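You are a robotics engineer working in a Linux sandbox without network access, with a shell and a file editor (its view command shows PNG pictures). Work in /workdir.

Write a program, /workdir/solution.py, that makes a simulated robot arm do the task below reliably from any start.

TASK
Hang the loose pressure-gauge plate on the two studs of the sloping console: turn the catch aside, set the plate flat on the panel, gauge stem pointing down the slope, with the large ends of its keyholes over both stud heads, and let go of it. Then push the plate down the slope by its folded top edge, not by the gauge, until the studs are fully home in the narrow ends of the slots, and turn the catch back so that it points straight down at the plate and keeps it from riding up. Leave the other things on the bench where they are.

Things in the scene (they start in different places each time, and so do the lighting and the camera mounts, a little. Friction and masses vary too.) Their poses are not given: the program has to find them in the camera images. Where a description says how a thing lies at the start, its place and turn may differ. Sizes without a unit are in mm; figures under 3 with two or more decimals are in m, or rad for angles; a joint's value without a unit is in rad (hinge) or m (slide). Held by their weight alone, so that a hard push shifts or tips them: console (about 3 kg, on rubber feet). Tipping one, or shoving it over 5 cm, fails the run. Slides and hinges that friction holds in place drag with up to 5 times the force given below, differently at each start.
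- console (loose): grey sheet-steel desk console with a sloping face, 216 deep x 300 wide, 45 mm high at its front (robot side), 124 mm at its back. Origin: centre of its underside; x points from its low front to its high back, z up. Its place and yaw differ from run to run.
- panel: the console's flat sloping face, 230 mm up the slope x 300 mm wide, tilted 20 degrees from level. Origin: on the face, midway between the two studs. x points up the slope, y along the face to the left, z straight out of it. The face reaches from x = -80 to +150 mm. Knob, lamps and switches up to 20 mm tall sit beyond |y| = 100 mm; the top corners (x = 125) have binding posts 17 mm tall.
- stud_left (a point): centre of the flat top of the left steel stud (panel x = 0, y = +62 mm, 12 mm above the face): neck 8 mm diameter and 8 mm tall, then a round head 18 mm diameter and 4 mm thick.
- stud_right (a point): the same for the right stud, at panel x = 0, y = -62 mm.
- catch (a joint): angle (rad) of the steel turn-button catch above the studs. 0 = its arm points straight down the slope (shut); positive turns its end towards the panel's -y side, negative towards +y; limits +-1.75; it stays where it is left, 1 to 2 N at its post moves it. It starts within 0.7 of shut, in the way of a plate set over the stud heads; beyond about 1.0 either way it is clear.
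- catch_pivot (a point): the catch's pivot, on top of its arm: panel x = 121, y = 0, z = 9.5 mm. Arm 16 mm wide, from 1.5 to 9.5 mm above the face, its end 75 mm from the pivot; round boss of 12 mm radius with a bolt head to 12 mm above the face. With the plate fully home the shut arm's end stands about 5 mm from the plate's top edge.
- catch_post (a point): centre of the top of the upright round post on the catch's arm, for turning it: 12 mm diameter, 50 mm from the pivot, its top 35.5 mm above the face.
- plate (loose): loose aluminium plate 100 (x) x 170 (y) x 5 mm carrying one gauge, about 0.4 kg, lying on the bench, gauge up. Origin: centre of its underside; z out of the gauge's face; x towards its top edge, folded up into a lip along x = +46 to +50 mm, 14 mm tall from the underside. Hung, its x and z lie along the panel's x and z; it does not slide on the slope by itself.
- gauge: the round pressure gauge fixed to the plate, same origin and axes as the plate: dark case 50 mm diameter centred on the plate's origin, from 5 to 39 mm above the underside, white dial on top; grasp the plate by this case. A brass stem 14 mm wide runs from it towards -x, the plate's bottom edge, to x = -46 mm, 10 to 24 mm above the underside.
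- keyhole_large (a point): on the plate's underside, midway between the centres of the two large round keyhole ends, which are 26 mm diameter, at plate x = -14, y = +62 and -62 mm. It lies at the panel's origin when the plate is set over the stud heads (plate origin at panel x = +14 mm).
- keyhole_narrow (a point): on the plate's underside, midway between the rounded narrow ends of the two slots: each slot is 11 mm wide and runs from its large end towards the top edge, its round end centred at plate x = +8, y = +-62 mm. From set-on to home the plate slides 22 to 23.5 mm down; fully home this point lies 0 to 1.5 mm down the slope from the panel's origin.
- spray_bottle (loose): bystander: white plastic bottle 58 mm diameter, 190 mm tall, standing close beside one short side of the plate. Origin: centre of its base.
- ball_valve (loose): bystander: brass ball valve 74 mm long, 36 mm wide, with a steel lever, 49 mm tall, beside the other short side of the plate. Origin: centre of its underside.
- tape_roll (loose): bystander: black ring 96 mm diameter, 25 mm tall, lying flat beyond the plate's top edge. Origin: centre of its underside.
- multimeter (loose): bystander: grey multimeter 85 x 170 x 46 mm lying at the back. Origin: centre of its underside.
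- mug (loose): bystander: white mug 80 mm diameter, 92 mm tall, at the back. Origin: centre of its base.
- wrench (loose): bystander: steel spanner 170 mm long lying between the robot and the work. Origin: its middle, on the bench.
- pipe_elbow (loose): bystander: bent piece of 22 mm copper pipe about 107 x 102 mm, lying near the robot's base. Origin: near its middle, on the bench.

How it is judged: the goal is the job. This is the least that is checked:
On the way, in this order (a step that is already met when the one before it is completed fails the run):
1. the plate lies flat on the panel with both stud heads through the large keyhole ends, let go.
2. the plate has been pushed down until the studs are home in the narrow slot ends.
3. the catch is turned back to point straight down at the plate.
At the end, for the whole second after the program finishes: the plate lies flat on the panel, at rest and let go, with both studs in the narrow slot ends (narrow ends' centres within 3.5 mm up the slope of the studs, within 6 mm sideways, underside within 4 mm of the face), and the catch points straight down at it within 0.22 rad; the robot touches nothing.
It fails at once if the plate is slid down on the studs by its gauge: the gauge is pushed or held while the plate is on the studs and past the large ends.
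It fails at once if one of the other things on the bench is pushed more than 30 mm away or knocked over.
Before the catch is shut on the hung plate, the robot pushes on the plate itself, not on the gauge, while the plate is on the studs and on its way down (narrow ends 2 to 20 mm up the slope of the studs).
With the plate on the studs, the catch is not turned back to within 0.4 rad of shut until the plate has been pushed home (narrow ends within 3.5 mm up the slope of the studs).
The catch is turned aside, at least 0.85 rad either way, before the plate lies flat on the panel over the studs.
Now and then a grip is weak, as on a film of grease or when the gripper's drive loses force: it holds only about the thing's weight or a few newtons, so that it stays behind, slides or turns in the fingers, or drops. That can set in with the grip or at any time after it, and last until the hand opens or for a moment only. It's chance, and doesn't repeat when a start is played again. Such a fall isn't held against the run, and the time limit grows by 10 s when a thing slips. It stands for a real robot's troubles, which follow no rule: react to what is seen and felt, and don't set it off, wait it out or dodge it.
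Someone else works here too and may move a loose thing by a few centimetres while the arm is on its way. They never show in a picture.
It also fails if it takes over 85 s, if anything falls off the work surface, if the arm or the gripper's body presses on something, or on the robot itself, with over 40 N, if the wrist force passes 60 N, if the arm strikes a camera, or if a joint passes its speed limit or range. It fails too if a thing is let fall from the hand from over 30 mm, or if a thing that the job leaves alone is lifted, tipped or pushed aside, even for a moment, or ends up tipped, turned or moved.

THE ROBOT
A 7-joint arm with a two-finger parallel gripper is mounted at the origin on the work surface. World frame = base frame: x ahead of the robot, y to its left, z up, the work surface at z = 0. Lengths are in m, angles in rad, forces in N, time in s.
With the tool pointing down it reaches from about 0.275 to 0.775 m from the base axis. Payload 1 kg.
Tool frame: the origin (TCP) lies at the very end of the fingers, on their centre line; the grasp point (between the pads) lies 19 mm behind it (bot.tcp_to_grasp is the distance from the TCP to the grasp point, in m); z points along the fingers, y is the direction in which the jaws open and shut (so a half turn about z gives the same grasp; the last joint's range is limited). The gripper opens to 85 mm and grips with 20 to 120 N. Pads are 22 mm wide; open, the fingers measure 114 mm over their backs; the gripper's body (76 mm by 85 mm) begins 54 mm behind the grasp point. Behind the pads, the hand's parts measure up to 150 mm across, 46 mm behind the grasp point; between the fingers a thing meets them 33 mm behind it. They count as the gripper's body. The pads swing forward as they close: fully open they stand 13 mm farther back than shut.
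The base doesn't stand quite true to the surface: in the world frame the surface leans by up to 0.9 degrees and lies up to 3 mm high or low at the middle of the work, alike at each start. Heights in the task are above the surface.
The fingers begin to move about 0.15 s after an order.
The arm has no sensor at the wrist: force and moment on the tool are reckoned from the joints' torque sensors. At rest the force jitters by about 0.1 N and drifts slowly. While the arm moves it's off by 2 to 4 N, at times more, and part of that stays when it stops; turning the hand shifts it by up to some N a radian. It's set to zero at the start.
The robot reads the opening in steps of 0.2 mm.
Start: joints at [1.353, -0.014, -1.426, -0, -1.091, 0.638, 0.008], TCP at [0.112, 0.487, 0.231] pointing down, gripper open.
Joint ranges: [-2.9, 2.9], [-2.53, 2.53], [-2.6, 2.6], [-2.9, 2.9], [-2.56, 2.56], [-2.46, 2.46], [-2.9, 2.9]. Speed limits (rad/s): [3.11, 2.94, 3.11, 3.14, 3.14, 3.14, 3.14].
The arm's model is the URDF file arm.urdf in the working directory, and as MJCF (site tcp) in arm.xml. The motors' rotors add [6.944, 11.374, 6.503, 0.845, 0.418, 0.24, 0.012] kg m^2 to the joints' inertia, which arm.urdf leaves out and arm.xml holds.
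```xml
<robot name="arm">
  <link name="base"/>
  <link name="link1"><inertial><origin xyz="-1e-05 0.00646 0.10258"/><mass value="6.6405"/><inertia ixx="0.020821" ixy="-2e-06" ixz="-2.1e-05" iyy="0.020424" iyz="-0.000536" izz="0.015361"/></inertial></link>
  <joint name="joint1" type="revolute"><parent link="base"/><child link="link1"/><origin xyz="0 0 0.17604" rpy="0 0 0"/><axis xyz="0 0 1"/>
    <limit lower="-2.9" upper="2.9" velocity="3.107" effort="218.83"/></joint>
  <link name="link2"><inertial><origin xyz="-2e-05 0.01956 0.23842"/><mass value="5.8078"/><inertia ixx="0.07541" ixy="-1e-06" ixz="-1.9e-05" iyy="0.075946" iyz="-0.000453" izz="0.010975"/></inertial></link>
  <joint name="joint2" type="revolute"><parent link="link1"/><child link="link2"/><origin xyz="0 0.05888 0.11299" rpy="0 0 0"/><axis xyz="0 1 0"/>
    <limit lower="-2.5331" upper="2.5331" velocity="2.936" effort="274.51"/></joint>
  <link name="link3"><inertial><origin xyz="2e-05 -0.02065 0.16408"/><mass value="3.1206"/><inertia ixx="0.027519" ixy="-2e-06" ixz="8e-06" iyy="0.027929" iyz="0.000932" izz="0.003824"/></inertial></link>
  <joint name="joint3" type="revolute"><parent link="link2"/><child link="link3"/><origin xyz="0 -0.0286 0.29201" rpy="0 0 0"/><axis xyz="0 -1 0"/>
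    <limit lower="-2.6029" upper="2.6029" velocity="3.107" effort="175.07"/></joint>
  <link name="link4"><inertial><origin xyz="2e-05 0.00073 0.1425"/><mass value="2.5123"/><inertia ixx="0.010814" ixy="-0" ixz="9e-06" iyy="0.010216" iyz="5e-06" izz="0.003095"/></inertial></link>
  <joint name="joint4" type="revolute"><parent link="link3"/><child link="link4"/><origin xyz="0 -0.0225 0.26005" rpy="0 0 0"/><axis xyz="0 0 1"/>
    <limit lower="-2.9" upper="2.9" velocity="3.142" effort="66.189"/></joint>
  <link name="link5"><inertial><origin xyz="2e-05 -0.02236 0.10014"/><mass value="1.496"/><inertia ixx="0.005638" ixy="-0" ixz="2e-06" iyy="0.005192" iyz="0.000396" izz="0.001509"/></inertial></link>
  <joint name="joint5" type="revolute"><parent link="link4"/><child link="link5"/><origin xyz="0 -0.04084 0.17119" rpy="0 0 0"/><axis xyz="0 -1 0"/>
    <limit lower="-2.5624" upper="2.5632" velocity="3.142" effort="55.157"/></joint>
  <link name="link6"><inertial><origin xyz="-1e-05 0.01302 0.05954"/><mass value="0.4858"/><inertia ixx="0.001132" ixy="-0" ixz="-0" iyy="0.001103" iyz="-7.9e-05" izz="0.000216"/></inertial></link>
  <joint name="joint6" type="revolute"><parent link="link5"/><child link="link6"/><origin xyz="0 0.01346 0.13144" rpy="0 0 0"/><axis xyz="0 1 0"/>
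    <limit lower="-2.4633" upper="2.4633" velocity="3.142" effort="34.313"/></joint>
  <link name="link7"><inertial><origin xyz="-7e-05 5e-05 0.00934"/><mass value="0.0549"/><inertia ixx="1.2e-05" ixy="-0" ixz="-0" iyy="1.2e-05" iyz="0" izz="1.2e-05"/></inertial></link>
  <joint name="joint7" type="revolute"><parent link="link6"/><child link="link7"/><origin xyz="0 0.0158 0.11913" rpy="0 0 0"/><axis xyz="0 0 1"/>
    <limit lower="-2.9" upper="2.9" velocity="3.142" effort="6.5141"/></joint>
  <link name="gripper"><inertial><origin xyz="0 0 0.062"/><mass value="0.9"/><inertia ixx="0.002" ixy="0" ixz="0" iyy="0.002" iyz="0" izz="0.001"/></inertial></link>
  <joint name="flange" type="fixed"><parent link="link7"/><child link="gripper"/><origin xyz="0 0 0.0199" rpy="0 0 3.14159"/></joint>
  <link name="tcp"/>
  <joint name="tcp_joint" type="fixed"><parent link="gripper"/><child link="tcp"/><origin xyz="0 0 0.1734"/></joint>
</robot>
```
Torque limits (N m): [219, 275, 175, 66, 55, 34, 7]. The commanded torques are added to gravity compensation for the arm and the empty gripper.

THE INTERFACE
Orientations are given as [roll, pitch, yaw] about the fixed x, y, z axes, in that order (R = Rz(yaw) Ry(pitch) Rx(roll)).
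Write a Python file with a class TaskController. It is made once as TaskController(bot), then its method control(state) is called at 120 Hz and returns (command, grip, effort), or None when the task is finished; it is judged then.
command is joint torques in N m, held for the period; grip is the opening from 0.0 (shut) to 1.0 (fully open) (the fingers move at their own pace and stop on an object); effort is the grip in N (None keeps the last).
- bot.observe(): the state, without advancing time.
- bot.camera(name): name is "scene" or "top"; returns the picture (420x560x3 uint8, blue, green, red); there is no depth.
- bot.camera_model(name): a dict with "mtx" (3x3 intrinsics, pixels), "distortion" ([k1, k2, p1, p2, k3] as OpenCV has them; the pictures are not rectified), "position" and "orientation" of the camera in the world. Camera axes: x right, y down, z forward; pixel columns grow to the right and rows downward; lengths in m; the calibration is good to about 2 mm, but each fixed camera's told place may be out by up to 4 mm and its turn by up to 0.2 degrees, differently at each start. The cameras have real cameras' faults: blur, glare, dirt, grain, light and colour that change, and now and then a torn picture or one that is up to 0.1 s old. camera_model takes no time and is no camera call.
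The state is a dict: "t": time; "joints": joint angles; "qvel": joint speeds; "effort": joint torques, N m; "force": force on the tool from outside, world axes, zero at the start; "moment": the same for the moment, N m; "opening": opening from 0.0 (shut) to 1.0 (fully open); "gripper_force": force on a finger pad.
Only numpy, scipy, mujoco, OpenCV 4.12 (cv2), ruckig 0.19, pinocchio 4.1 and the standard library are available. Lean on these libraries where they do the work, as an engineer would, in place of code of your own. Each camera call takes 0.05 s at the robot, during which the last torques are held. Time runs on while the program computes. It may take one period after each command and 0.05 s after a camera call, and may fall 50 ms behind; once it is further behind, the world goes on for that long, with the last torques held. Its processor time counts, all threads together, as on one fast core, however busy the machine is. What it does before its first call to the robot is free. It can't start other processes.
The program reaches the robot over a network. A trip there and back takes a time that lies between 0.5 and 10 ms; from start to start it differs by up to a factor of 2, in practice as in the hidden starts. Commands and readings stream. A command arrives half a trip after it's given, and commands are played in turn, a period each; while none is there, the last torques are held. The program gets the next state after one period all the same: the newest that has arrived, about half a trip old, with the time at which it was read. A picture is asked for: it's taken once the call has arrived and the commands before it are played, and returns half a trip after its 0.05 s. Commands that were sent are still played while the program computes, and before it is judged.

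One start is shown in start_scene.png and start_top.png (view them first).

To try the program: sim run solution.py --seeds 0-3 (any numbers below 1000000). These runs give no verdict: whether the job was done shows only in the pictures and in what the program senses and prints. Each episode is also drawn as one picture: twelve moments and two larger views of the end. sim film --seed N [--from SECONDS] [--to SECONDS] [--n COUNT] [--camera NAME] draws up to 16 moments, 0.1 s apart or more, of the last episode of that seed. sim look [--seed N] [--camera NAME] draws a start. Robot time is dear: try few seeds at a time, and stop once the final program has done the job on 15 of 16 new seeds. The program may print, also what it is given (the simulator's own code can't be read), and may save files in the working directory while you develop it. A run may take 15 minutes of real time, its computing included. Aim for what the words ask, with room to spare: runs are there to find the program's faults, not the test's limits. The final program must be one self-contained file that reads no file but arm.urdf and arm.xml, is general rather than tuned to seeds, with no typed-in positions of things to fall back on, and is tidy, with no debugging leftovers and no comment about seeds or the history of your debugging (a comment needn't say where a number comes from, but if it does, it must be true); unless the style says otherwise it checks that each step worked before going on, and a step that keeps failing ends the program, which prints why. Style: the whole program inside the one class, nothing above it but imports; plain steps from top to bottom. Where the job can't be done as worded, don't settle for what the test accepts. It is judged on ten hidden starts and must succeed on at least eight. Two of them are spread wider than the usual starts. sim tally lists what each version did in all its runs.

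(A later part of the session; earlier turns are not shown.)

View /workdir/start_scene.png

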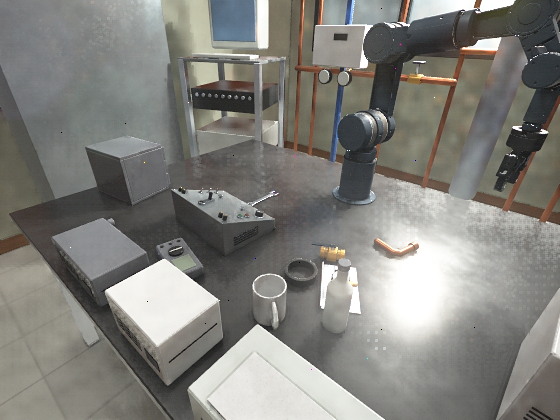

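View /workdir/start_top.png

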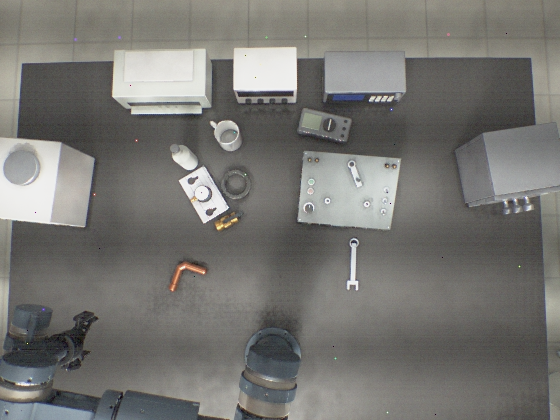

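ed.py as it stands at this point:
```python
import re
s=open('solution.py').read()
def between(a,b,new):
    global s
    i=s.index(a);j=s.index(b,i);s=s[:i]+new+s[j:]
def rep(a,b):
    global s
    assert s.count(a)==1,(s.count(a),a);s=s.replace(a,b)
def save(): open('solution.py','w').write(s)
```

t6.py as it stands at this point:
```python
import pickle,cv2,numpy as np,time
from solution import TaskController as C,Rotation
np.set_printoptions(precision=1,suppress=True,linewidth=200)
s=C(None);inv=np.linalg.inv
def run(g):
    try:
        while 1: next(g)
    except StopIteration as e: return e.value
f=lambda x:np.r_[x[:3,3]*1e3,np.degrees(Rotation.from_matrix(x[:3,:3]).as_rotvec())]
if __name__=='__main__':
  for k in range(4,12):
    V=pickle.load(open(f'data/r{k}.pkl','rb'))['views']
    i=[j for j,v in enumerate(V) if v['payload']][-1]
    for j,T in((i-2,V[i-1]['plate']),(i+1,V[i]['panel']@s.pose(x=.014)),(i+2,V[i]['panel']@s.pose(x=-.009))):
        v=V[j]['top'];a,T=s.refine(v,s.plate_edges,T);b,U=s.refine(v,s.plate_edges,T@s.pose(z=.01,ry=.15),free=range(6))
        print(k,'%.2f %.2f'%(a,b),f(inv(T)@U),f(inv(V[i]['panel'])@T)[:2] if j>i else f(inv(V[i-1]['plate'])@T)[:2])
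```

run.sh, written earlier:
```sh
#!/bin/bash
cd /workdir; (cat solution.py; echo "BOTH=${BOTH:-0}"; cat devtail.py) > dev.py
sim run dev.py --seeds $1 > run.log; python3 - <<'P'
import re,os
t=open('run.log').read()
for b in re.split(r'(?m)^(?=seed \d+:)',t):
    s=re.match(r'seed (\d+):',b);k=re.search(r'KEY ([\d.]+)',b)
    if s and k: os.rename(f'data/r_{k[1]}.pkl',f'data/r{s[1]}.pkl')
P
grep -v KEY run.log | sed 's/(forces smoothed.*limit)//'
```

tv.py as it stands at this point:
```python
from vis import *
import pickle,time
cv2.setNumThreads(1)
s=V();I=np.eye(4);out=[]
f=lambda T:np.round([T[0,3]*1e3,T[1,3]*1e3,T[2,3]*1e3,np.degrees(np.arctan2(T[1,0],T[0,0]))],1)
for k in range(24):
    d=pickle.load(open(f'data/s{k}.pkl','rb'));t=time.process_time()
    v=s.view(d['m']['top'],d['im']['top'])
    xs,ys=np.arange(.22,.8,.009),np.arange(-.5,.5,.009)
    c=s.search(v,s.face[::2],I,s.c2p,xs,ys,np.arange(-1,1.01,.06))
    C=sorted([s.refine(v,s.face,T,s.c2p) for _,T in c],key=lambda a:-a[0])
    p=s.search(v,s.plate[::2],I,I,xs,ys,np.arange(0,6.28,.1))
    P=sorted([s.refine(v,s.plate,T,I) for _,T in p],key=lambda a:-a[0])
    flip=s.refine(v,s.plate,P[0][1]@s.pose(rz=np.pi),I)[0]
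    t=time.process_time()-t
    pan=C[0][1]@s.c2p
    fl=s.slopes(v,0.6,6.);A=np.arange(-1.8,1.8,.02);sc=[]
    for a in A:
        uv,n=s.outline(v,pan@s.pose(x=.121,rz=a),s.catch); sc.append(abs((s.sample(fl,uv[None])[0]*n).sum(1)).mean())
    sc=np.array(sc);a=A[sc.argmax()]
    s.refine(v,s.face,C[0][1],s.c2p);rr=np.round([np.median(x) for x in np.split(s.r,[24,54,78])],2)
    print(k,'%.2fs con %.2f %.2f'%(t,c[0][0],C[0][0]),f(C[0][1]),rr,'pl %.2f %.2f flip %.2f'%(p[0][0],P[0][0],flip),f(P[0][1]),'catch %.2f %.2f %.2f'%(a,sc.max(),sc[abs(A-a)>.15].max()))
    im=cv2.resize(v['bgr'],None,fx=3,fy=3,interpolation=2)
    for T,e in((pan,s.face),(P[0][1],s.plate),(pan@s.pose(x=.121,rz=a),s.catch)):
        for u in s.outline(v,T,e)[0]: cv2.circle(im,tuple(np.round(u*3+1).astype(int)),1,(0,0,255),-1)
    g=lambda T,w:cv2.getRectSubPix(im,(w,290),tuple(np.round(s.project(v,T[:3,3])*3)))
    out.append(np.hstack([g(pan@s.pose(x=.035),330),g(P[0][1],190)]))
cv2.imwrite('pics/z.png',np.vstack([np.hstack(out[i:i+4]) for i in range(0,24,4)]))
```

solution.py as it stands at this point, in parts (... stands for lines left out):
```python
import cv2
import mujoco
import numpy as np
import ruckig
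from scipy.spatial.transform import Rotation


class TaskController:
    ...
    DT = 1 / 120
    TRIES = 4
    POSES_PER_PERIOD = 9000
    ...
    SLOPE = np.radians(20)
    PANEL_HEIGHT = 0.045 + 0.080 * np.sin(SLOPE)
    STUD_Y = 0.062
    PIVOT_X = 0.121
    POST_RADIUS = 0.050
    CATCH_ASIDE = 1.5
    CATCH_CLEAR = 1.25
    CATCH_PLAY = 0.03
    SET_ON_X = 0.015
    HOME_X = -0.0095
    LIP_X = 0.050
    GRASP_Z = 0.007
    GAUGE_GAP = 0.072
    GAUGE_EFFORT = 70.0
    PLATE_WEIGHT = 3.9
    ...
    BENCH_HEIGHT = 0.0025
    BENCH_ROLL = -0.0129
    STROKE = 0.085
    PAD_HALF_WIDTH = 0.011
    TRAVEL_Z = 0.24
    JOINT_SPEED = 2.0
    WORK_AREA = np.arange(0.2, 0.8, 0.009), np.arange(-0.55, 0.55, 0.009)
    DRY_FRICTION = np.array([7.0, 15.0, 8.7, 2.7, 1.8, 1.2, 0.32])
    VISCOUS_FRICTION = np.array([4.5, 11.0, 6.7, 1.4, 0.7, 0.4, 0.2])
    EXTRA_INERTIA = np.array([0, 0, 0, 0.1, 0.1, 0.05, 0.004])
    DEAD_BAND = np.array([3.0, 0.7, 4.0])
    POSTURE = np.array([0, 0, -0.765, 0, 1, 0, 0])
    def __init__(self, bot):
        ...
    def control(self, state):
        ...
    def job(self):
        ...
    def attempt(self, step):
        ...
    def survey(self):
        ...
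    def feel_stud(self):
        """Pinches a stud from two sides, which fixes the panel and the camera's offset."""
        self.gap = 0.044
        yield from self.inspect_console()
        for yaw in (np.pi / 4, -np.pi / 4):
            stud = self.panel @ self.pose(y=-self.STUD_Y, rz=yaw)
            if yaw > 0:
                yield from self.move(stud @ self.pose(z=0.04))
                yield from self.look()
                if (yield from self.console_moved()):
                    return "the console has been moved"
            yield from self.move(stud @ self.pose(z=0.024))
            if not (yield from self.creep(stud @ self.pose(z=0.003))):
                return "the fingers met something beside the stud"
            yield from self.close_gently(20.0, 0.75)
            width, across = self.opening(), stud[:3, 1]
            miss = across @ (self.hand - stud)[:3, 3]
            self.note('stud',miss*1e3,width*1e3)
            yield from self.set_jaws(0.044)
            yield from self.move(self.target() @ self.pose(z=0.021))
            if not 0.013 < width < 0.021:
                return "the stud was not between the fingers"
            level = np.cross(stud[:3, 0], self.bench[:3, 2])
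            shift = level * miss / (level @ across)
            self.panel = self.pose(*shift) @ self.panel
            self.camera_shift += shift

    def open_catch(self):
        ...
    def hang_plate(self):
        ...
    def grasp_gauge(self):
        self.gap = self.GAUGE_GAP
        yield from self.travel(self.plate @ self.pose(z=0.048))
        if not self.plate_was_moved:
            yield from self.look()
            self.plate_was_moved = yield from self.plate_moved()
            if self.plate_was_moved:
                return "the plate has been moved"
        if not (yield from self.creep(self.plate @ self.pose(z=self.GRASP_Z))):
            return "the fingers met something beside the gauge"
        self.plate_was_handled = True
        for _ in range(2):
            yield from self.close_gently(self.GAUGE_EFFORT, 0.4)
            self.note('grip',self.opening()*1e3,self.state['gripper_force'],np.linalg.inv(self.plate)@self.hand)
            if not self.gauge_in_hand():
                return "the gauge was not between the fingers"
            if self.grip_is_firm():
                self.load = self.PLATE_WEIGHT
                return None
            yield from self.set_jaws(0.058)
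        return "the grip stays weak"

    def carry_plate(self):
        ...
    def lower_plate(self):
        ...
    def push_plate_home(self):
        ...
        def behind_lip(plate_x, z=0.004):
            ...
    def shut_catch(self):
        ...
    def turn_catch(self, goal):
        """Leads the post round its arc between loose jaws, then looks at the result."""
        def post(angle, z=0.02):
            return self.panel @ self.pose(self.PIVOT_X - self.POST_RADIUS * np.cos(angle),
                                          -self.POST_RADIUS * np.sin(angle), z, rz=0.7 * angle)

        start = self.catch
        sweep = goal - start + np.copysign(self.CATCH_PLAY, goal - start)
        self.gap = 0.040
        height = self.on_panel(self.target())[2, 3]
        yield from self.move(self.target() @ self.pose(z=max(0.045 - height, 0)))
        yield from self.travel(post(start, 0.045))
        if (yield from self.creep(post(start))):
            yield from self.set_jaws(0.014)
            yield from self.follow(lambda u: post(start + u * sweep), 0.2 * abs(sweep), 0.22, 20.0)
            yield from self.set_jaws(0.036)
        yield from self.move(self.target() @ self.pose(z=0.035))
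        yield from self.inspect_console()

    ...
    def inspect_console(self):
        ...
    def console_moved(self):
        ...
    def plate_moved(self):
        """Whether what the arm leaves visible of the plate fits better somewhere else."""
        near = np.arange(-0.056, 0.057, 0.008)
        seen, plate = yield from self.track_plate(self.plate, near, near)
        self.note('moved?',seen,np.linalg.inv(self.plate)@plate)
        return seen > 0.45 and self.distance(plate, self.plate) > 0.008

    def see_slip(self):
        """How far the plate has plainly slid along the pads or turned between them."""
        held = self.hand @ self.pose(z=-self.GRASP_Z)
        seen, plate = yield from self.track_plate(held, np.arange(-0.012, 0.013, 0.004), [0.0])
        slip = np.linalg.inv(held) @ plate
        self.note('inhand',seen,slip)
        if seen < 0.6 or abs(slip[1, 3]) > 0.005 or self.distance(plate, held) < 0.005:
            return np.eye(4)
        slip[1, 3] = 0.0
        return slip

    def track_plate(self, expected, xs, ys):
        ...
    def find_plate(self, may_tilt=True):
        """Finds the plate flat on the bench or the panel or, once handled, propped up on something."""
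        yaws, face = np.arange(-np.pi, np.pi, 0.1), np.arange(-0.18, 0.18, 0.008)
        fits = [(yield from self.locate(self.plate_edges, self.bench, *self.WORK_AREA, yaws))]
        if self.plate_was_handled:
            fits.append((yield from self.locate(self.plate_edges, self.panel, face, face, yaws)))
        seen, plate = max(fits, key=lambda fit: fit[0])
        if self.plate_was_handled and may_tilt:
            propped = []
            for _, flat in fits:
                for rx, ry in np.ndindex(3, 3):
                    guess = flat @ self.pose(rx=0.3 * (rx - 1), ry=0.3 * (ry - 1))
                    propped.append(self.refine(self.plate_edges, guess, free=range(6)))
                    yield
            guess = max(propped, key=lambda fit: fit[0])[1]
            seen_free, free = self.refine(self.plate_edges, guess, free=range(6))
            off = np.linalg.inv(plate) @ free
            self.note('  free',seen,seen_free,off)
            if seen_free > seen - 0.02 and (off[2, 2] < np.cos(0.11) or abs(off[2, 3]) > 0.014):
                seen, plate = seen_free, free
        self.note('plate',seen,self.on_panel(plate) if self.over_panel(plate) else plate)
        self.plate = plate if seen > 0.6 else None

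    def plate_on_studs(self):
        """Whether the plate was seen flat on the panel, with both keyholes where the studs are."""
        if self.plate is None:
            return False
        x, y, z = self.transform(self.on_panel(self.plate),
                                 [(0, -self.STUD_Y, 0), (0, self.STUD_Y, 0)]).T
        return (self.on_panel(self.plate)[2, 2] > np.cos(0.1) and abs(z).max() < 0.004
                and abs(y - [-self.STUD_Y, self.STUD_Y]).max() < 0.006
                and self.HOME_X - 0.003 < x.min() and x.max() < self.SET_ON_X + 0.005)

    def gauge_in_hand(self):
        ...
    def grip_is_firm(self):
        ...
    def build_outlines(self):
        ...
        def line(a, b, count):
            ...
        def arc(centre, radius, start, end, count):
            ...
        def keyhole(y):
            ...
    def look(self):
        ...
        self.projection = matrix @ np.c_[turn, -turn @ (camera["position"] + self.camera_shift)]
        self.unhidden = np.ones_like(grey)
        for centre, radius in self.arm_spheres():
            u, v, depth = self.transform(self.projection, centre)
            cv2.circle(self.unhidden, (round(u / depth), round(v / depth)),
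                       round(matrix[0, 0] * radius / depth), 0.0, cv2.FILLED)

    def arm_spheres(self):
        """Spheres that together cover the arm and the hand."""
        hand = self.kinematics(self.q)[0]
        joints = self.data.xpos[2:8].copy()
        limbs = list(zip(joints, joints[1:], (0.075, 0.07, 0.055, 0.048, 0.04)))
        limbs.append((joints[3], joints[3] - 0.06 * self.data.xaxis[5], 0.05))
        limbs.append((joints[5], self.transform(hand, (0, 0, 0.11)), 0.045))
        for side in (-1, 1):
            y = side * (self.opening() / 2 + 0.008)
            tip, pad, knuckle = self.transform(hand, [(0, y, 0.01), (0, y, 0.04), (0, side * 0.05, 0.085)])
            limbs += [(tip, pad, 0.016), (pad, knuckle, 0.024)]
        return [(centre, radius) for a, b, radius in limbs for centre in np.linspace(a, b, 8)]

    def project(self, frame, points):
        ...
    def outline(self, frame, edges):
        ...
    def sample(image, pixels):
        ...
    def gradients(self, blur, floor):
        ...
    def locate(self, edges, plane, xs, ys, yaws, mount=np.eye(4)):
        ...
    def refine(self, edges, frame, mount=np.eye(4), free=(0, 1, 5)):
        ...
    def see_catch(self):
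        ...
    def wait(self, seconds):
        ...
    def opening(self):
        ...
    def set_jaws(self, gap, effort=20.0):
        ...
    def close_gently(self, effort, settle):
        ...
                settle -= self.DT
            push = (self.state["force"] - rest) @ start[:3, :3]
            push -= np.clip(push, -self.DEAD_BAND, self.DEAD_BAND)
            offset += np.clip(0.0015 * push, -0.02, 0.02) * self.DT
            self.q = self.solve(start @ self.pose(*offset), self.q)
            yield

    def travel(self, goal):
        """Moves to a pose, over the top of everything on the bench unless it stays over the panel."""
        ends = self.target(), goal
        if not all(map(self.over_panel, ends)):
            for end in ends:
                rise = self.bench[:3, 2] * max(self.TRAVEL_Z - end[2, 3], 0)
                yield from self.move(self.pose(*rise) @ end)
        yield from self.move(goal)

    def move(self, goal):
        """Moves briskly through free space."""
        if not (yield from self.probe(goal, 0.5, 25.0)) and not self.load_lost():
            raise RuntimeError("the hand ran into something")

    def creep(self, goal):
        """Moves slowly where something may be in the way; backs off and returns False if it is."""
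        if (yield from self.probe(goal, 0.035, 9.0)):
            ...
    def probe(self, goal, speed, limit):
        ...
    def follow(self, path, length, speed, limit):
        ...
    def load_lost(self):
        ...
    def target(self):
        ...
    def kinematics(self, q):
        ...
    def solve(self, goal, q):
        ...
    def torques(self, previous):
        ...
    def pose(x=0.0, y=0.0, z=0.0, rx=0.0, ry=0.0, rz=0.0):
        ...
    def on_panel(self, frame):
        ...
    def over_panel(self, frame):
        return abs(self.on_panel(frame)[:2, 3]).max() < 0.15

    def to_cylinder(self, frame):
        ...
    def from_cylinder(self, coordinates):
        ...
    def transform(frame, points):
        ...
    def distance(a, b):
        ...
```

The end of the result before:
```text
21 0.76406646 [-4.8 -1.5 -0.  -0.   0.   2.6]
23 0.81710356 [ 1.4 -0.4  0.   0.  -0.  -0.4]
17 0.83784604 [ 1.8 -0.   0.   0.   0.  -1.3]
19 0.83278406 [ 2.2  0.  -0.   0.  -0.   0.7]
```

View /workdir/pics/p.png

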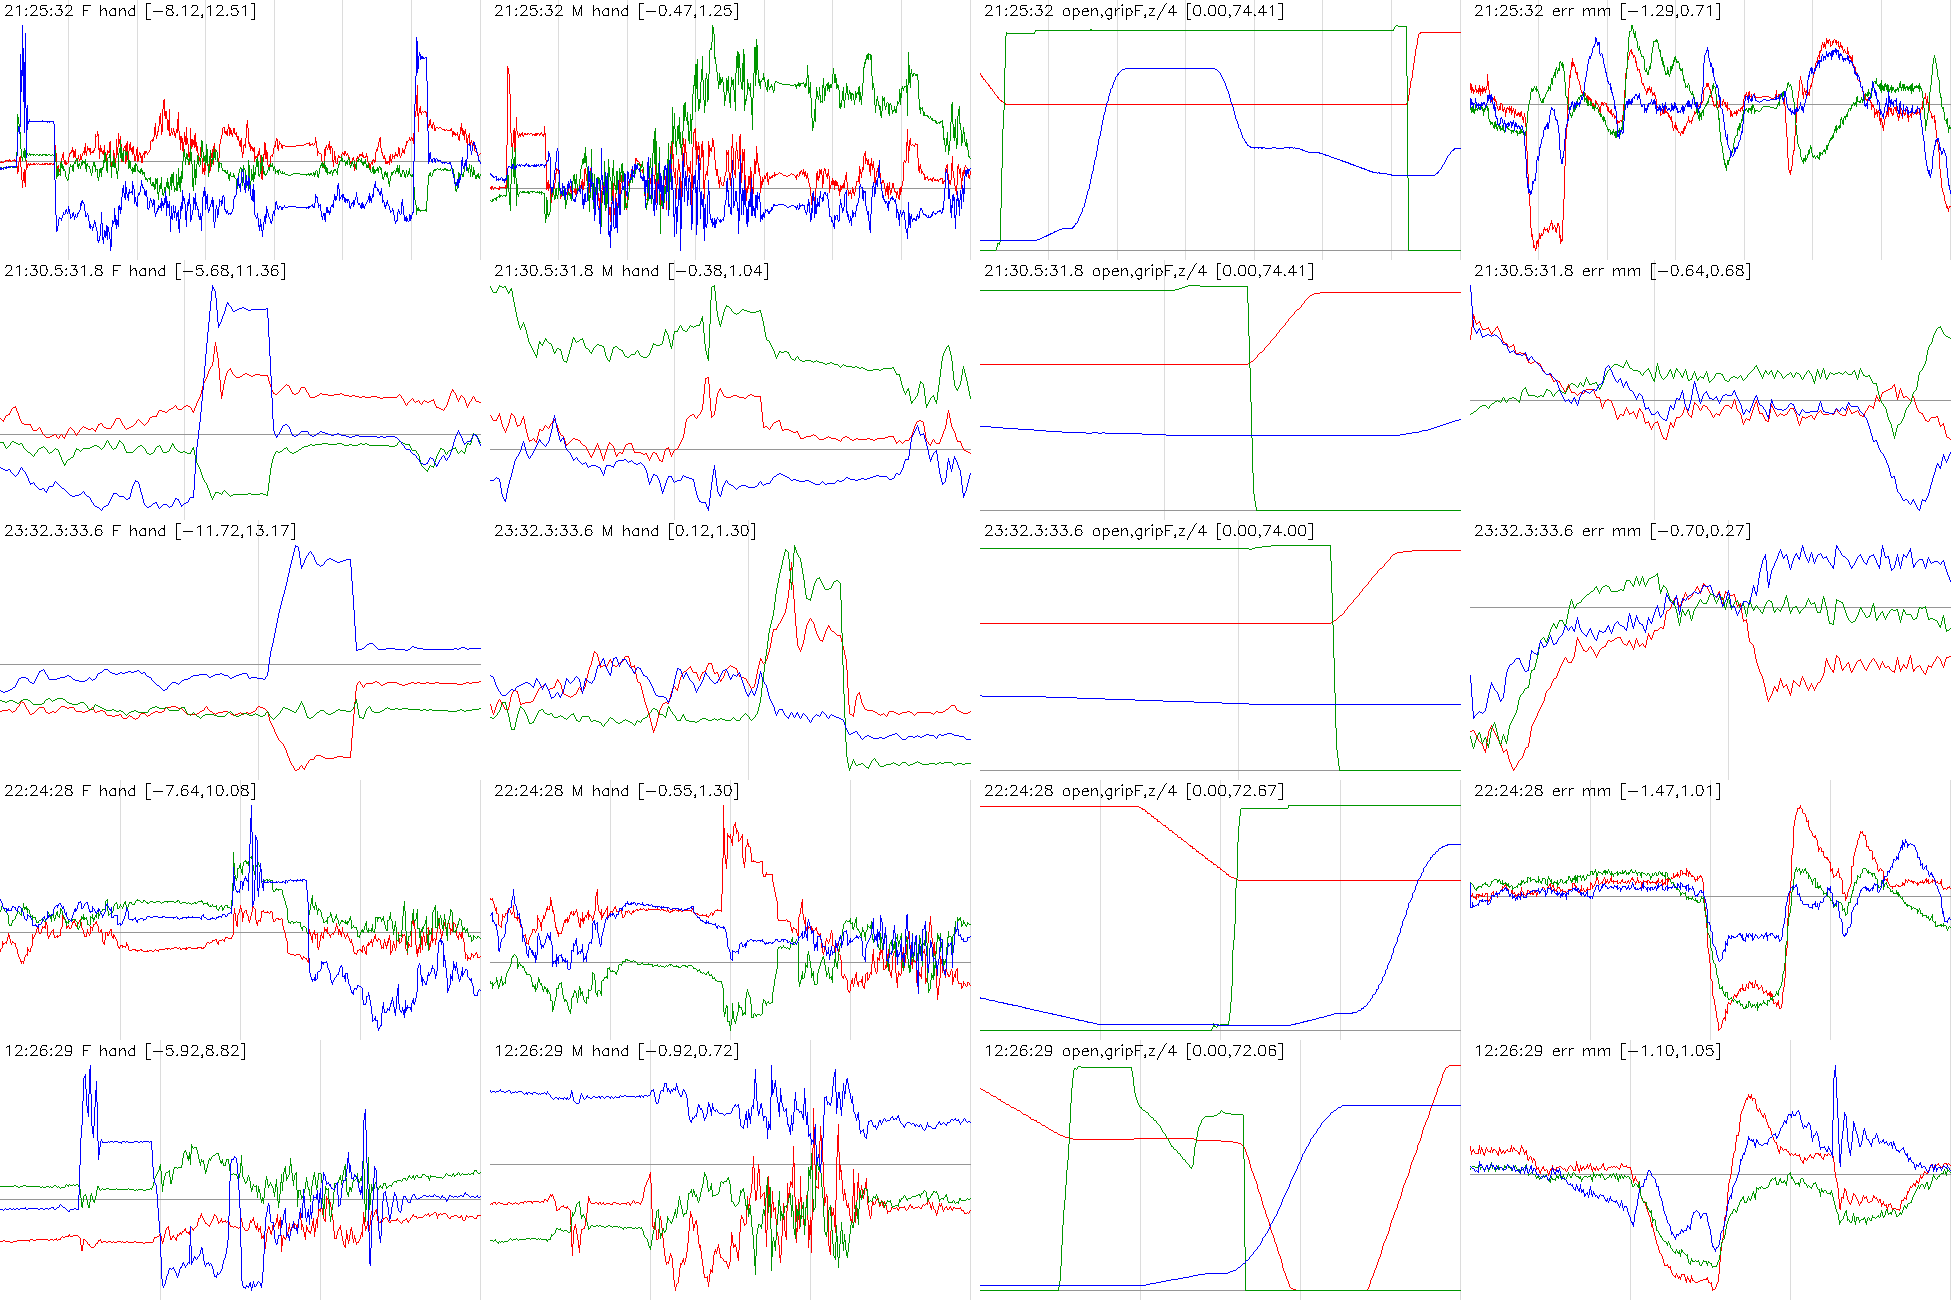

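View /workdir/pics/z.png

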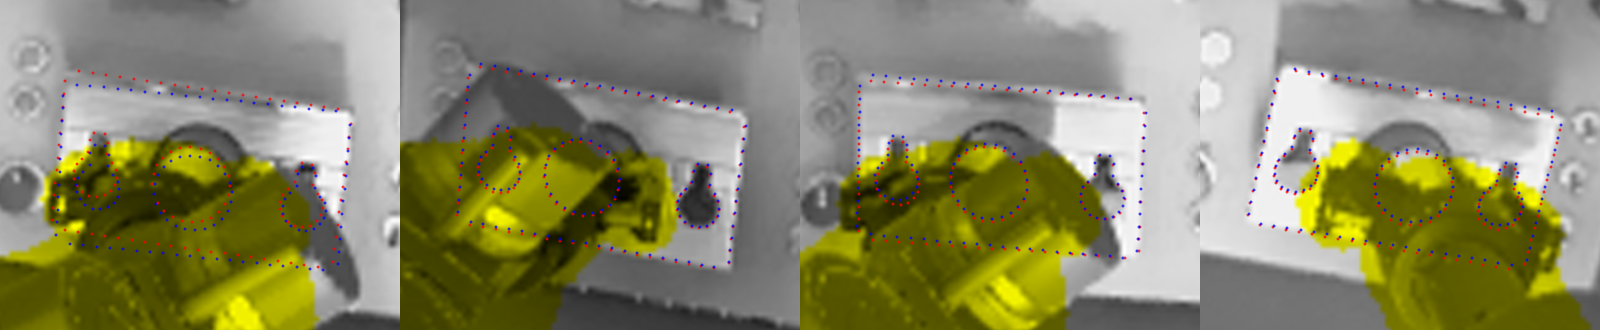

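```bash
cd /workdir; python3 - <<'E'
from ed import *
rep("np.arange(-0.012, 0.013, 0.004)","np.arange(-0.02, 0.021, 0.004)")
rep('''        if seen < 0.6 or abs(slip[1, 3]) > 0.005 or self.distance(plate, held) < 0.005:
''','''        plain = abs(slip[0, 3]) > 0.007 or abs(slip[1, 0]) > 0.07
        if seen < 0.6 or abs(slip[1, 3]) > 0.005 or not plain:
''')
rep("joints[3] - 0.06 * self.data.xaxis[5], 0.05)","joints[3] - 0.07 * self.data.xaxis[5], 0.056)")
rep("return seen > 0.45 and","return seen > 0.55 and")
rep('''        self.gap = 0.044
        yield from self.inspect_console()
''','''        self.gap = 0.044
        self.shift_view(-self.camera_shift)
        yield from self.inspect_console()
''')
rep('''            shift = level * miss / (level @ across)
            self.panel = self.pose(*shift) @ self.panel
            self.camera_shift += shift
''','''            self.shift_view(level * miss / (level @ across))
        yield from self.look()
        if (yield from self.console_moved()):
            return "the console has been moved"
''')
rep('''    def arm_spheres''','''    def shift_view(self, shift):
        """Corrects the camera's place, and with it the place where the panel was seen."""
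        self.camera_shift = self.camera_shift + shift
        self.panel = self.pose(*shift) @ self.panel

    def arm_spheres''')
save()
E
cat > tr.py <<'E'
from t6 import *
q0=np.array([1.353,-0.014,-1.426,0,-1.091,0.638,0.008])
def go(G):
    a,b=s.to_cylinder(s.target()),s.to_cylinder(G)
    for u in np.linspace(.05,1,20):
        s.q=s.solve(s.from_cylinder(a+u*(b-a)),s.q)
        bad=abs(s.q)>s.model.jnt_range[:,1]-.03
        if bad.any(): return 'j%d'%(bad.argmax()+1)
    if s.distance(s.target(),G)>.002: return 'far'
for x in np.arange(.3,.72,.05):
  row=[]
  for y in(-.48,-.35,-.2,0,.1,.2,.35,.45):
    r=''
    for yaw in(-.4,0,.4):
      for a in(-1.53,1.53):
        P=s.pose(x,y,rz=yaw)@s.foot_to_panel;s.q=q0;I=P@s.pose(x=-.04,z=.12)
        for n,G in enumerate([s.pose(z=.24-I[2,3])@I,I,P@s.pose(y=-.062,rz=.78),P@s.pose(y=-.062,rz=-.78),P@s.pose(.118,-.05*np.sign(a),.02,rz=.7*a)]):
            e=go(G)
            if e: r=f'{n}{e}';break
    s.q=q0;row.append('%5s/%-4s'%(r or 'ok',go(s.pose(x,y,.24)) or go(s.pose(x,y,0)) or 'ok'))
  print('%.2f'%x,*row)
E
python3 tr.py
cat > inj.py <<'E'

_B2=TaskController
class TaskController(_B2):
    n=0;t0=None;done=False
    def mode(s): return {'0.34579':('drop',2.1),'0.33075':('seat',(.007,0))}.get('%.5f'%s.bot.camera_model('top')['position'][0]) or MODES['%.5f'%s.bot.camera_model('top')['position'][0]]
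    def see_slip(s):
        r=yield from super().see_slip()
        m=s.mode()
        if m[0]=='seat' and not s.done: s.done=True; return s.pose(-m[1][0],-m[1][1])
        return r
    def grasp_gauge(s):
        m=s.mode()
        if m[0]=='plate' and not s.done: s.done=True; s.plate=s.plate@s.pose(*m[1])
        return (yield from super().grasp_gauge())
    def control(s,st):
        r=super().control(st)
        if s.load and s.t0 is None: s.t0=st['t']; s.m=s.mode()
        if r and s.t0 and s.m[0]=='drop' and 0<st['t']-s.t0-s.m[1]<.2: r=(r[0],.66,r[2])
        return r
E
cat > modes.py <<'E'
import pickle,sys
M=eval(sys.argv[1]);print('MODES=',{'%.5f'%pickle.load(open(f'data/s{k}.pkl','rb'))['m']['top']['position'][0]:v for k,v in M.items()})
E
python3 modes.py "{2:('drop',2.7),3:('plate',(.014,0)),4:('seat',(-.002,.007)),5:('seat',(0,0))}" > m.py; ./run.sh 0-5 "inj.py m.py" | grep -v -e ' catch ' -e ' stud '
```

```text
0.30    ok/ok      ok/ok      ok/ok      ok/ok      ok/ok      ok/ok      ok/ok      ok/ok  
0.35    ok/ok      ok/ok      ok/ok      ok/ok      ok/ok      ok/ok      ok/ok      ok/ok  
0.40    ok/ok      ok/ok      ok/ok      ok/ok      ok/ok      ok/ok      ok/ok      ok/ok  
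0.45    ok/ok      ok/ok      ok/ok      ok/ok      ok/ok      ok/ok      ok/ok      ok/ok  
0.50    ok/ok      ok/ok      ok/ok      ok/ok      ok/ok      ok/ok      ok/ok      ok/ok  
0.55    ok/ok      ok/ok      ok/ok      ok/ok      ok/ok      ok/ok      ok/ok      ok/ok  
0.60    ok/ok      ok/ok      ok/ok      ok/ok      ok/ok      ok/ok      ok/ok      ok/ok  
0.65  4far/ok      ok/ok      ok/ok      ok/ok      ok/ok      ok/ok      ok/ok      ok/ok  
0.70  3far/far     ok/ok      ok/ok      ok/ok      ok/ok      ok/ok      ok/ok    4far/j2  
seed 0: ran (58.53 s, 0.5 s of it while the program computed)
  peaks : {'wrist_N': 15.8, 'joint_speed': 0.62}
  printed:
    20.6 plate 1.00 [508.2 -258.9 5.8 -0.7 0.3 41.2]
    24.2 moved? 0.53 [-0.3 -0.5 0.0 -0.0 0.0 -0.5]
    27.0 grip 48.17 71.90 [-0.1 -0.3 7.4 -0.0 -0.0 -0.0]
    29.8 hover 5.57 0.00
    32.8   free 0.53 0.84 [-16.9 4.3 21.9 22.8 15.1 175.4]
    32.8 plate 0.84 [94.4 -91.4 21.9 11.7 -13.4 12.5]
    32.8 s, hang_plate: the plate slipped out of the fingers
    33.4   free 0.53 0.84 [-16.9 4.3 21.9 22.8 15.1 175.4]
    33.4 plate 0.84 [94.4 -91.4 21.9 11.7 -13.4 12.5]
    34.8 moved? 0.78 [-0.3 -0.2 0.0 0.0 0.0 -0.0]
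    37.5 grip 48.17 71.24 [0.1 -0.2 7.2 -0.0 -0.0 -0.1]
    38.8 hover 48.17 72.65
    39.4 inhand 0.91 [2.4 0.1 -0.0 -0.0 -0.0 -0.1]
    41.5 seat [-0.0 -0.1 0.9 -0.0 -0.0 0.3]
    44.0 plate 0.97 [15.0 -0.3 -0.0 -0.0 0.0 0.3]
    48.3 push True -0.56
    50.8 plate 0.94 [-9.3 0.1 -0.0 0.0 0.0 -0.0]
seed 1: ran (50.28 s, 0.2 s of it while the program computed)
  peaks : {'wrist_N': 13.17, 'joint_speed': 0.61}
  printed:
    21.4 plate 0.97 [473.3 288.7 -1.2 -0.7 -0.0 -3.0]
    24.9 moved? 0.88 [-0.6 0.4 0.0 -0.0 -0.0 0.6]
    27.6 grip 48.17 71.14 [0.3 0.1 7.5 0.0 -0.0 -0.1]
    31.3 hover 48.17 72.65
    31.8 inhand 0.95 [-0.5 -1.2 0.0 -0.0 0.0 0.4]
    33.3 seat [-0.1 -0.0 12.3 -0.0 0.0 0.1]
    36.0   free 0.94 0.96 [-1.3 -1.1 -6.4 0.0 -1.7 0.1]
    36.0 plate 0.94 [13.5 0.6 0.0 -0.0 -0.0 -0.5]
    40.4 push True -0.34
    42.8 plate 0.91 [-9.1 -0.2 0.0 -0.0 -0.0 0.1]
seed 2: ran (60.72 s, 0.22 s of it while the program computed)
  peaks : {'wrist_N': 15.4, 'joint_speed': 0.61}; upsets: ['console was moved 19 mm at 3.6 s']
  printed:
    4.8 console 0.96 [16.9 -6.2 -6.2 -0.0 -0.0 -0.0]
    4.8 s, feel_stud: the console has been moved
    23.6 plate 1.00 [579.5 -283.1 6.2 -0.7 -0.4 -61.7]
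    27.0 moved? 0.69 [0.1 0.5 0.0 -0.0 0.0 0.4]
    29.7 grip 48.17 71.33 [-0.4 -0.8 7.1 -0.1 0.1 0.1]
    32.7 hover 54.94 0.00
    35.3   free 0.65 0.87 [3.4 -0.6 3.8 0.3 -13.0 -2.6]
    35.3 plate 0.87 [-4.4 2.1 3.8 0.6 -13.0 -0.1]
    35.3 s, hang_plate: the plate slipped out of the fingers
    35.9   free 0.65 0.87 [3.4 -0.6 3.8 0.3 -13.0 -2.6]
    35.9 plate 0.87 [-4.4 2.1 3.8 0.6 -13.0 -0.1]
    37.0 moved? 0.81 [-0.0 -0.0 -0.0 -0.0 -0.0 0.1]
    39.8 grip 48.37 72.57 [0.3 -1.5 9.8 -0.0 -0.1 -0.1]
    40.8 hover 48.37 73.52
    41.3 inhand 0.64 [4.8 1.0 -0.0 -0.0 0.0 1.2]
    43.7 seat [0.5 0.1 -4.2 0.0 -0.0 0.2]
    46.3 plate 0.91 [18.9 0.7 -0.0 -0.0 -0.0 0.6]
    50.6 push True -0.34
    53.0 plate 0.91 [-9.0 0.9 0.0 0.0 -0.0 -0.1]
seed 3: ran (50.75 s, 0.27 s of it while the program computed)
  peaks : {'wrist_N': 13.66, 'joint_speed': 0.61}; upsets: ['console was moved 25 mm at 2.4 s']
  printed:
    4.1 console 1.00 [-6.5 -24.1 2.4 0.0 -0.0 0.0]
    21.3 plate 1.00 [582.0 148.6 0.6 -0.7 -0.3 -41.8]
    24.7 moved? 0.37 [24.0 -56.3 -0.0 0.0 0.0 -12.7]
    27.6 grip 46.58 70.28 [0.2 0.0 7.6 0.0 -0.0 0.2]
    31.1 hover 46.58 71.52
    31.6 inhand 0.78 [-14.0 0.5 -0.0 0.0 0.0 -0.0]
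    33.8 seat [-1.1 0.1 0.8 0.0 0.1 0.0]
    36.4 plate 0.98 [12.9 0.4 -0.0 0.0 0.0 -0.0]
    40.8 push True -0.44
    43.1 plate 0.94 [-9.7 0.7 -0.0 0.0 -0.0 -0.1]
seed 4: ran (66.42 s, 0.33 s of it while the program computed)
  peaks : {'wrist_N': 19.25, 'joint_speed': 0.61}
  printed:
    21.0 plate 0.98 [503.1 -348.3 7.0 -0.7 -0.4 -62.3]
    24.3 moved? 0.82 [-0.1 -0.3 -0.0 0.0 0.0 0.2]
    27.1 grip 48.17 71.24 [0.1 -0.0 7.4 0.0 -0.0 0.3]
    30.6 hover 48.17 72.66
    31.1 inhand 0.47 [3.4 -0.5 0.0 0.0 -0.0 0.3]
    32.6 seat [-0.4 0.2 12.0 0.0 0.0 -0.1]
    35.3   free 0.80 0.95 [-0.6 -0.1 -0.7 0.4 11.4 0.3]
    35.3 plate 0.95 [12.1 8.8 -0.7 0.5 11.4 -0.3]
    35.3 s, hang_plate: the plate does not lie flat over the studs
    35.9   free 0.80 0.95 [-0.6 -0.1 -0.7 0.4 11.4 0.3]
    35.9 plate 0.95 [12.1 8.8 -0.7 0.5 11.4 -0.3]
    37.0 moved? 0.48 [47.4 53.6 -0.0 0.0 0.0 0.8]
    40.9   free 0.80 0.95 [-0.5 -0.2 -0.2 0.4 11.4 0.2]
    40.9 plate 0.95 [12.2 8.7 -0.2 0.5 11.4 -0.4]
    40.9 s, hang_plate: the fingers met something beside the gauge
    41.5   free 0.80 0.95 [-0.5 -0.2 -0.2 0.4 11.4 0.2]
    41.5 plate 0.95 [12.2 8.7 -0.2 0.5 11.4 -0.4]
    42.6 moved? 0.47 [47.3 53.6 0.0 0.0 0.0 0.8]
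    45.4 grip 48.37 73.80 [-0.3 -2.1 12.6 -0.0 0.0 0.5]
    46.4 hover 48.37 74.60
    46.9 inhand 0.52 [1.0 0.0 -0.0 -0.0 -0.0 -0.3]
    49.3 seat [0.3 -0.1 -4.0 -0.0 -0.0 -0.1]
    51.9 plate 0.94 [15.0 0.0 -0.0 -0.0 0.0 -0.6]
    56.3 push True -0.49
    58.7 plate 0.90 [-8.8 -0.3 -0.0 0.0 0.0 -0.0]
seed 5: ran (51.33 s, 0.33 s of it while the program computed)
  peaks : {'wrist_N': 16.42, 'joint_speed': 0.62}
  printed:
    21.4 plate 1.00 [503.0 273.5 -1.0 -0.7 -0.4 -54.4]
    25.1 moved? 0.59 [0.1 0.2 -0.0 -0.0 0.0 -0.3]
    27.9 grip 48.17 71.50 [-0.0 -0.5 7.2 -0.0 -0.0 0.1]
    31.7 hover 47.97 73.17
    32.2 inhand 0.97 [-0.4 0.4 0.0 0.0 -0.0 -0.2]
    34.1 seat [0.0 -0.1 4.4 0.0 0.0 -0.1]
    36.8   free 1.00 1.00 [-0.4 -0.7 -2.4 -0.5 -0.7 0.1]
    36.8 plate 1.00 [12.8 -0.5 -0.0 0.0 -0.0 -0.5]
    41.2 push True -0.31
    43.6 plate 0.95 [-8.6 -0.5 0.0 0.0 -0.0 -0.2]
seed 0 drawn, picture: /workdir/pics/film_57_0.png
seed 1 drawn, picture: /workdir/pics/film_57_1.png
seed 2 drawn, picture: /workdir/pics/film_57_2.png
seed 3 drawn, picture: /workdir/pics/film_57_3.png
seed 4 drawn, picture: /workdir/pics/film_57_4.png
seed 5 drawn, picture: /workdir/pics/film_57_5.png
6 run
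```

```bash
cd /workdir; python3 - <<'E'
from ed import *
rep('''        if not (yield from self.creep(self.plate @ self.pose(z=self.GRASP_Z))):
            return "the fingers met something beside the gauge"
''','''        grasp = self.plate @ self.pose(z=self.GRASP_Z)
        if not (yield from self.creep(grasp)):
            if self.distance(self.hand, grasp) > 0.015:
                return "the fingers met something beside the gauge"
            # So near the goal, the fingertips met the plate, which lies higher than it looked.
            yield from self.move(self.target() @ self.pose(z=0.007))
''')
rep('''                for rx, ry in np.ndindex(3, 3):
                    guess = flat @ self.pose(rx=0.3 * (rx - 1), ry=0.3 * (ry - 1))
''','''                for rx, ry, rz in product((-0.3, 0, 0.3), (-0.3, 0, 0.3), (0, np.pi)):
                    guess = flat @ self.pose(rx=rx, ry=ry) @ self.pose(rz=rz)
''')
rep("import cv2\n","from itertools import product\n\nimport cv2\n")
rep("self.SET_ON_X + 0.005)","self.SET_ON_X + 0.007)")
rep('''        height = self.on_panel(self.target())[2, 3]
        yield from self.move(self.target() @ self.pose(z=max(0.045 - height, 0)))
''','')
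between("    def travel(self","    def move(self",'''    def travel(self, goal):
        """Moves to a pose over the top of the panel's fittings, or of everything on the bench."""
        ends = self.target(), goal
        for end in ends:
            if all(map(self.over_panel, ends)):
                rise = self.panel[:3, 2] * max(0.045 - self.on_panel(end)[2, 3], 0)
            else:
                rise = self.bench[:3, 2] * max(self.TRAVEL_Z - end[2, 3], 0)
            yield from self.move(self.pose(*rise) @ end)
        yield from self.move(goal)

''')
rep("        return abs(self.on_panel(frame)[:2, 3]).max() < 0.15","        x, y = self.on_panel(frame)[:2, 3]\n        return -0.1 < x < 0.15 and abs(y) < 0.15")
save()
E
python3 modes.py "{6:('drop',1.7),7:('drop',1.9),10:('drop',1.0),12:('drop',1.8),17:('drop',1.75),13:('drop',4.3)}" > m.py; ./run.sh 6,7,10,12,13,17 "inj.py m.py" | grep -v -e ' stud '
```

```text
seed 6: ran (64.64 s, 0.26 s of it while the program computed)
  peaks : {'wrist_N': 12.39, 'joint_speed': 0.61}
  printed:
    3.3 catch -0.40
    19.9 catch -1.50
    20.2 plate 1.00 [491.1 -230.7 5.5 -0.7 -0.1 -13.3]
    23.6 moved? 0.58 [-0.9 -0.2 0.0 -0.0 0.0 -0.7]
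    26.4 grip 48.97 27.50 [-0.0 -1.0 7.4 -0.0 -0.0 0.2]
    27.7 grip 48.17 71.86 [-0.1 -0.6 8.1 -0.0 0.0 0.2]
    30.4 hover 0.00 0.00
    32.9 catch -1.50
    33.6   free 0.59 0.99 [-6.8 -0.4 11.4 -0.3 19.3 0.1]
    33.6 plate 0.99 [571.6 -34.6 14.4 1.0 19.2 -12.0]
    33.6 s, hang_plate: the plate slipped out of the fingers
    34.4   free 0.59 0.99 [-6.8 -0.4 11.4 -0.3 19.3 0.1]
    34.4 plate 0.99 [571.6 -34.6 14.4 1.0 19.2 -12.0]
    37.4 moved? 0.51 [9.4 50.5 0.0 -0.0 0.0 13.0]
    40.2 grip 49.37 16.11 [-0.2 -2.2 9.1 -0.1 0.0 0.6]
    41.5 grip 48.37 71.31 [0.1 -2.0 10.2 0.0 -0.0 0.5]
    44.7 hover 48.37 72.77
    45.2 inhand 0.92 [-4.2 1.3 0.0 -0.0 0.0 -1.0]
    47.5 seat [-0.4 -0.2 -3.0 -0.0 0.1 0.2]
    49.8 catch -1.50
    50.2 plate 0.95 [10.4 0.7 -0.0 0.0 0.0 0.1]
    54.6 push True -0.09
    56.6 catch -1.50
    57.0 plate 0.93 [-8.9 0.3 -0.0 0.0 0.0 -0.1]
    63.1 catch -0.02
    Done: the plate is home on the studs and the catch is shut.
seed 7: ran (62.38 s, 0.35 s of it while the program computed)
  peaks : {'wrist_N': 19.64, 'joint_speed': 0.62}
  printed:
    4.0 catch -0.70
    20.4 catch -1.52
    20.8 plate 0.99 [570.5 270.0 -1.0 -0.7 0.2 33.9]
    24.2 moved? 0.66 [-1.1 0.4 -0.0 -0.0 0.0 0.4]
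    27.0 grip 48.17 71.21 [-0.2 0.1 7.3 -0.0 0.0 -0.2]
    29.8 hover 0.00 0.00
    32.2 catch -1.52
    33.0   free 0.99 1.00 [0.8 0.2 -1.8 0.8 -1.9 0.1]
    33.0 plate 0.99 [593.5 2.4 2.5 -0.7 -0.0 -3.6]
    33.0 s, hang_plate: the plate slipped out of the fingers
    33.8   free 0.99 1.00 [0.8 0.2 -1.8 0.8 -1.9 0.1]
    33.8 plate 0.99 [593.5 2.4 2.5 -0.7 -0.0 -3.6]
    36.7 moved? 0.42 [63.8 22.3 0.0 0.0 -0.0 7.3]
    39.5 grip 48.17 71.67 [0.2 0.0 7.5 -0.0 -0.0 -0.0]
    42.6 hover 48.17 72.75
    43.1 inhand 0.91 [-0.1 -0.3 0.0 -0.0 0.0 0.1]
    45.3 seat [0.1 -0.0 0.6 -0.0 0.0 -0.1]
    47.4 catch -1.52
    47.8 plate 0.94 [14.5 -0.4 0.0 0.0 0.0 0.0]
    52.3 push True -0.30
    54.2 catch -1.52
    54.7 plate 0.89 [-9.0 -0.4 0.0 -0.0 0.0 -0.0]
    60.8 catch 0.00
    Done: the plate is home on the studs and the catch is shut.
seed 10: ran (62.54 s, 0.25 s of it while the program computed)
  peaks : {'wrist_N': 15.17, 'joint_speed': 0.61}
  printed:
    3.3 catch -0.36
    20.0 catch -1.52
    20.3 plate 0.98 [514.5 -311.7 6.5 -0.7 0.3 47.6]
    23.8 moved? 0.77 [0.1 -0.1 0.0 -0.0 0.0 0.1]
    26.6 grip 48.17 72.21 [-0.2 -0.8 7.4 -0.1 -0.0 -0.1]
    27.9 hover 56.14 0.00
    31.5 catch -1.52
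    32.3   free 1.00 1.00 [-0.5 -1.5 -6.2 -1.5 -0.1 0.1]
    32.3 plate 1.00 [506.6 -306.1 6.4 -0.7 0.3 47.4]
    32.3 s, hang_plate: the plate slipped out of the fingers
    33.0   free 1.00 1.00 [-0.5 -1.5 -6.2 -1.5 -0.1 0.1]
    33.0 plate 1.00 [506.6 -306.1 6.4 -0.7 0.3 47.4]
    36.6 moved? 0.76 [0.2 -0.1 0.0 -0.0 -0.0 0.2]
    39.4 grip 48.17 71.95 [-0.1 -0.9 7.3 -0.1 -0.0 -0.1]
    43.0 hover 48.17 72.64
    43.5 inhand 0.84 [1.7 -0.2 0.0 0.0 0.0 -0.1]
    45.7 seat [-0.1 0.0 0.7 -0.0 0.0 0.2]
    47.7 catch -1.52
    48.2 plate 0.98 [15.1 0.1 -0.0 -0.0 -0.0 0.4]
    52.5 push True -0.45
    54.5 catch -1.52
    54.9 plate 0.95 [-9.4 0.4 0.0 -0.0 0.0 0.1]
    61.0 catch 0.02
    Done: the plate is home on the studs and the catch is shut.
seed 12: ran (63.01 s, 0.39 s of it while the program computed)
  peaks : {'wrist_N': 17.47, 'joint_speed': 0.61}
  printed:
    4.0 catch 0.66
    20.8 catch 1.54
    21.1 plate 0.99 [576.7 313.7 -1.5 -0.7 -0.3 -39.1]
    24.6 moved? 0.76 [0.1 0.1 0.0 0.0 -0.0 0.5]
    27.4 grip 48.17 71.24 [0.1 -0.0 7.4 0.0 -0.0 0.1]
    30.3 hover 0.00 0.00
    32.7 catch 1.54
    33.5   free 1.00 1.00 [0.0 -0.2 1.3 -0.6 -1.1 -0.1]
    33.5 plate 1.00 [608.8 44.2 1.9 -0.7 -0.1 -21.7]
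    33.5 s, hang_plate: the plate slipped out of the fingers
    34.3   free 1.00 1.00 [0.0 -0.2 1.3 -0.6 -1.1 -0.1]
    34.3 plate 1.00 [608.8 44.2 1.9 -0.7 -0.1 -21.7]
    37.3 moved? 0.47 [41.3 41.0 0.0 0.0 0.0 27.5]
    40.1 grip 48.17 71.32 [0.1 0.1 7.4 -0.0 -0.0 -0.3]
    43.3 hover 48.17 72.62
    43.8 inhand 0.91 [0.8 -0.0 -0.0 0.0 -0.0 0.3]
    45.9 seat [0.1 0.0 0.7 0.0 0.0 -0.1]
    48.0 catch 1.54
    48.5 plate 0.98 [14.9 -0.0 -0.0 0.0 0.0 0.0]
    52.9 push True -0.38
    54.8 catch 1.54
    55.3 plate 0.95 [-8.2 0.6 0.0 0.0 -0.0 -0.0]
    61.4 catch 0.02
    Done: the plate is home on the studs and the catch is shut.
seed 13: ran (59.87 s, 0.19 s of it while the program computed)
  peaks : {'wrist_N': 13.71, 'joint_speed': 0.62}; upsets: ['console was moved 32 mm at 2.5 s']
  printed:
    4.0 console 0.99 [9.2 -30.4 -3.3 0.0 -0.0 0.0]
    4.0 catch -0.24
    20.9 catch -1.52
    21.2 plate 1.00 [454.0 231.3 -0.5 -0.7 -0.4 -54.3]
    24.6 moved? 0.59 [0.1 -0.1 0.0 0.0 -0.0 0.2]
    27.3 grip 48.17 71.87 [-0.0 -0.0 7.3 0.0 0.0 0.1]
    30.9 hover 48.17 72.58
    31.4 inhand 0.96 [1.3 0.2 0.0 0.0 -0.0 0.4]
    31.8 seat [-0.6 -0.3 41.6 -0.0 0.0 -0.0]
    33.7 catch -1.52
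    34.5   free 0.97 0.98 [3.6 2.5 16.0 0.4 -1.2 -0.0]
    34.5 plate 0.98 [5.1 0.8 16.0 0.4 -1.2 -0.1]
    34.5 s, hang_plate: the plate slipped out of the fingers
    35.3   free 0.97 0.98 [3.6 2.5 16.0 0.4 -1.2 -0.0]
    35.3 plate 0.98 [5.1 0.8 16.0 0.4 -1.2 -0.1]
    36.3 moved? 0.99 [0.2 -0.1 -0.0 -0.0 -0.0 0.1]
    39.1 grip 47.97 71.41 [0.3 -0.4 7.6 -0.0 -0.0 -0.1]
    40.2 hover 47.97 72.44
    40.7 inhand 1.00 [0.2 0.6 -0.0 -0.0 0.0 0.4]
    42.6 seat [-0.4 -0.3 5.1 -0.0 0.1 0.5]
    44.7 catch -1.52
    45.4   free 0.98 0.98 [1.3 0.9 6.6 -0.3 0.4 0.0]
    45.4 plate 0.98 [13.1 -0.1 0.0 -0.0 -0.0 0.4]
    49.8 push True -0.32
    51.8 catch -1.52
    52.2 plate 0.92 [-9.4 0.3 -0.0 -0.0 -0.0 -0.1]
    58.4 catch 0.02
    Done: the plate is home on the studs and the catch is shut.
seed 17: ran (61.9 s, 0.28 s of it while the program computed)
  peaks : {'wrist_N': 18.78, 'joint_speed': 0.61}
  printed:
    3.3 catch -0.28
    20.1 catch -1.50
    20.4 plate 0.98 [388.6 -306.3 6.5 -0.7 -0.0 -6.1]
    23.8 moved? 0.92 [-0.4 -0.7 0.0 -0.0 0.0 -0.2]
    26.6 grip 48.17 72.62 [-0.3 -1.1 7.5 -0.0 -0.0 0.5]
    29.4 hover 0.00 0.00
    31.8 catch -1.50
    32.6   free 1.00 1.00 [0.5 -0.2 -4.1 -0.0 -0.6 0.0]
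    32.6 plate 1.00 [502.0 -89.6 3.7 -0.7 -0.0 -1.3]
    32.6 s, hang_plate: the plate slipped out of the fingers
    33.4   free 1.00 1.00 [0.5 -0.2 -4.1 -0.0 -0.6 0.0]
    33.4 plate 1.00 [502.0 -89.6 3.7 -0.7 -0.0 -1.3]
    36.4 moved? 0.53 [35.6 20.9 0.0 -0.0 -0.0 -6.0]
    39.2 grip 48.17 71.93 [0.1 -0.7 7.5 0.0 -0.0 0.3]
    42.4 hover 48.17 72.70
    42.9 inhand 0.90 [1.6 0.1 0.0 -0.0 -0.0 -0.6]
    45.0 seat [-0.0 0.1 0.7 0.0 0.0 0.2]
    47.1 catch -1.50
    47.5 plate 0.98 [15.1 0.2 0.0 0.0 -0.0 -0.1]
    52.0 push True -0.46
    53.9 catch -1.50
    54.4 plate 0.95 [-9.3 0.4 0.0 -0.0 -0.0 -0.2]
    60.4 catch -0.04
    Done: the plate is home on the studs and the catch is shut.
seed 6 drawn, picture: /workdir/pics/film_63_6.png
seed 7 drawn, picture: /workdir/pics/film_63_7.png
seed 10 drawn, picture: /workdir/pics/film_63_10.png
seed 12 drawn, picture: /workdir/pics/film_63_12.png
seed 13 drawn, picture: /workdir/pics/film_63_13.png
seed 17 drawn, picture: /workdir/pics/film_63_17.png
6 run
```

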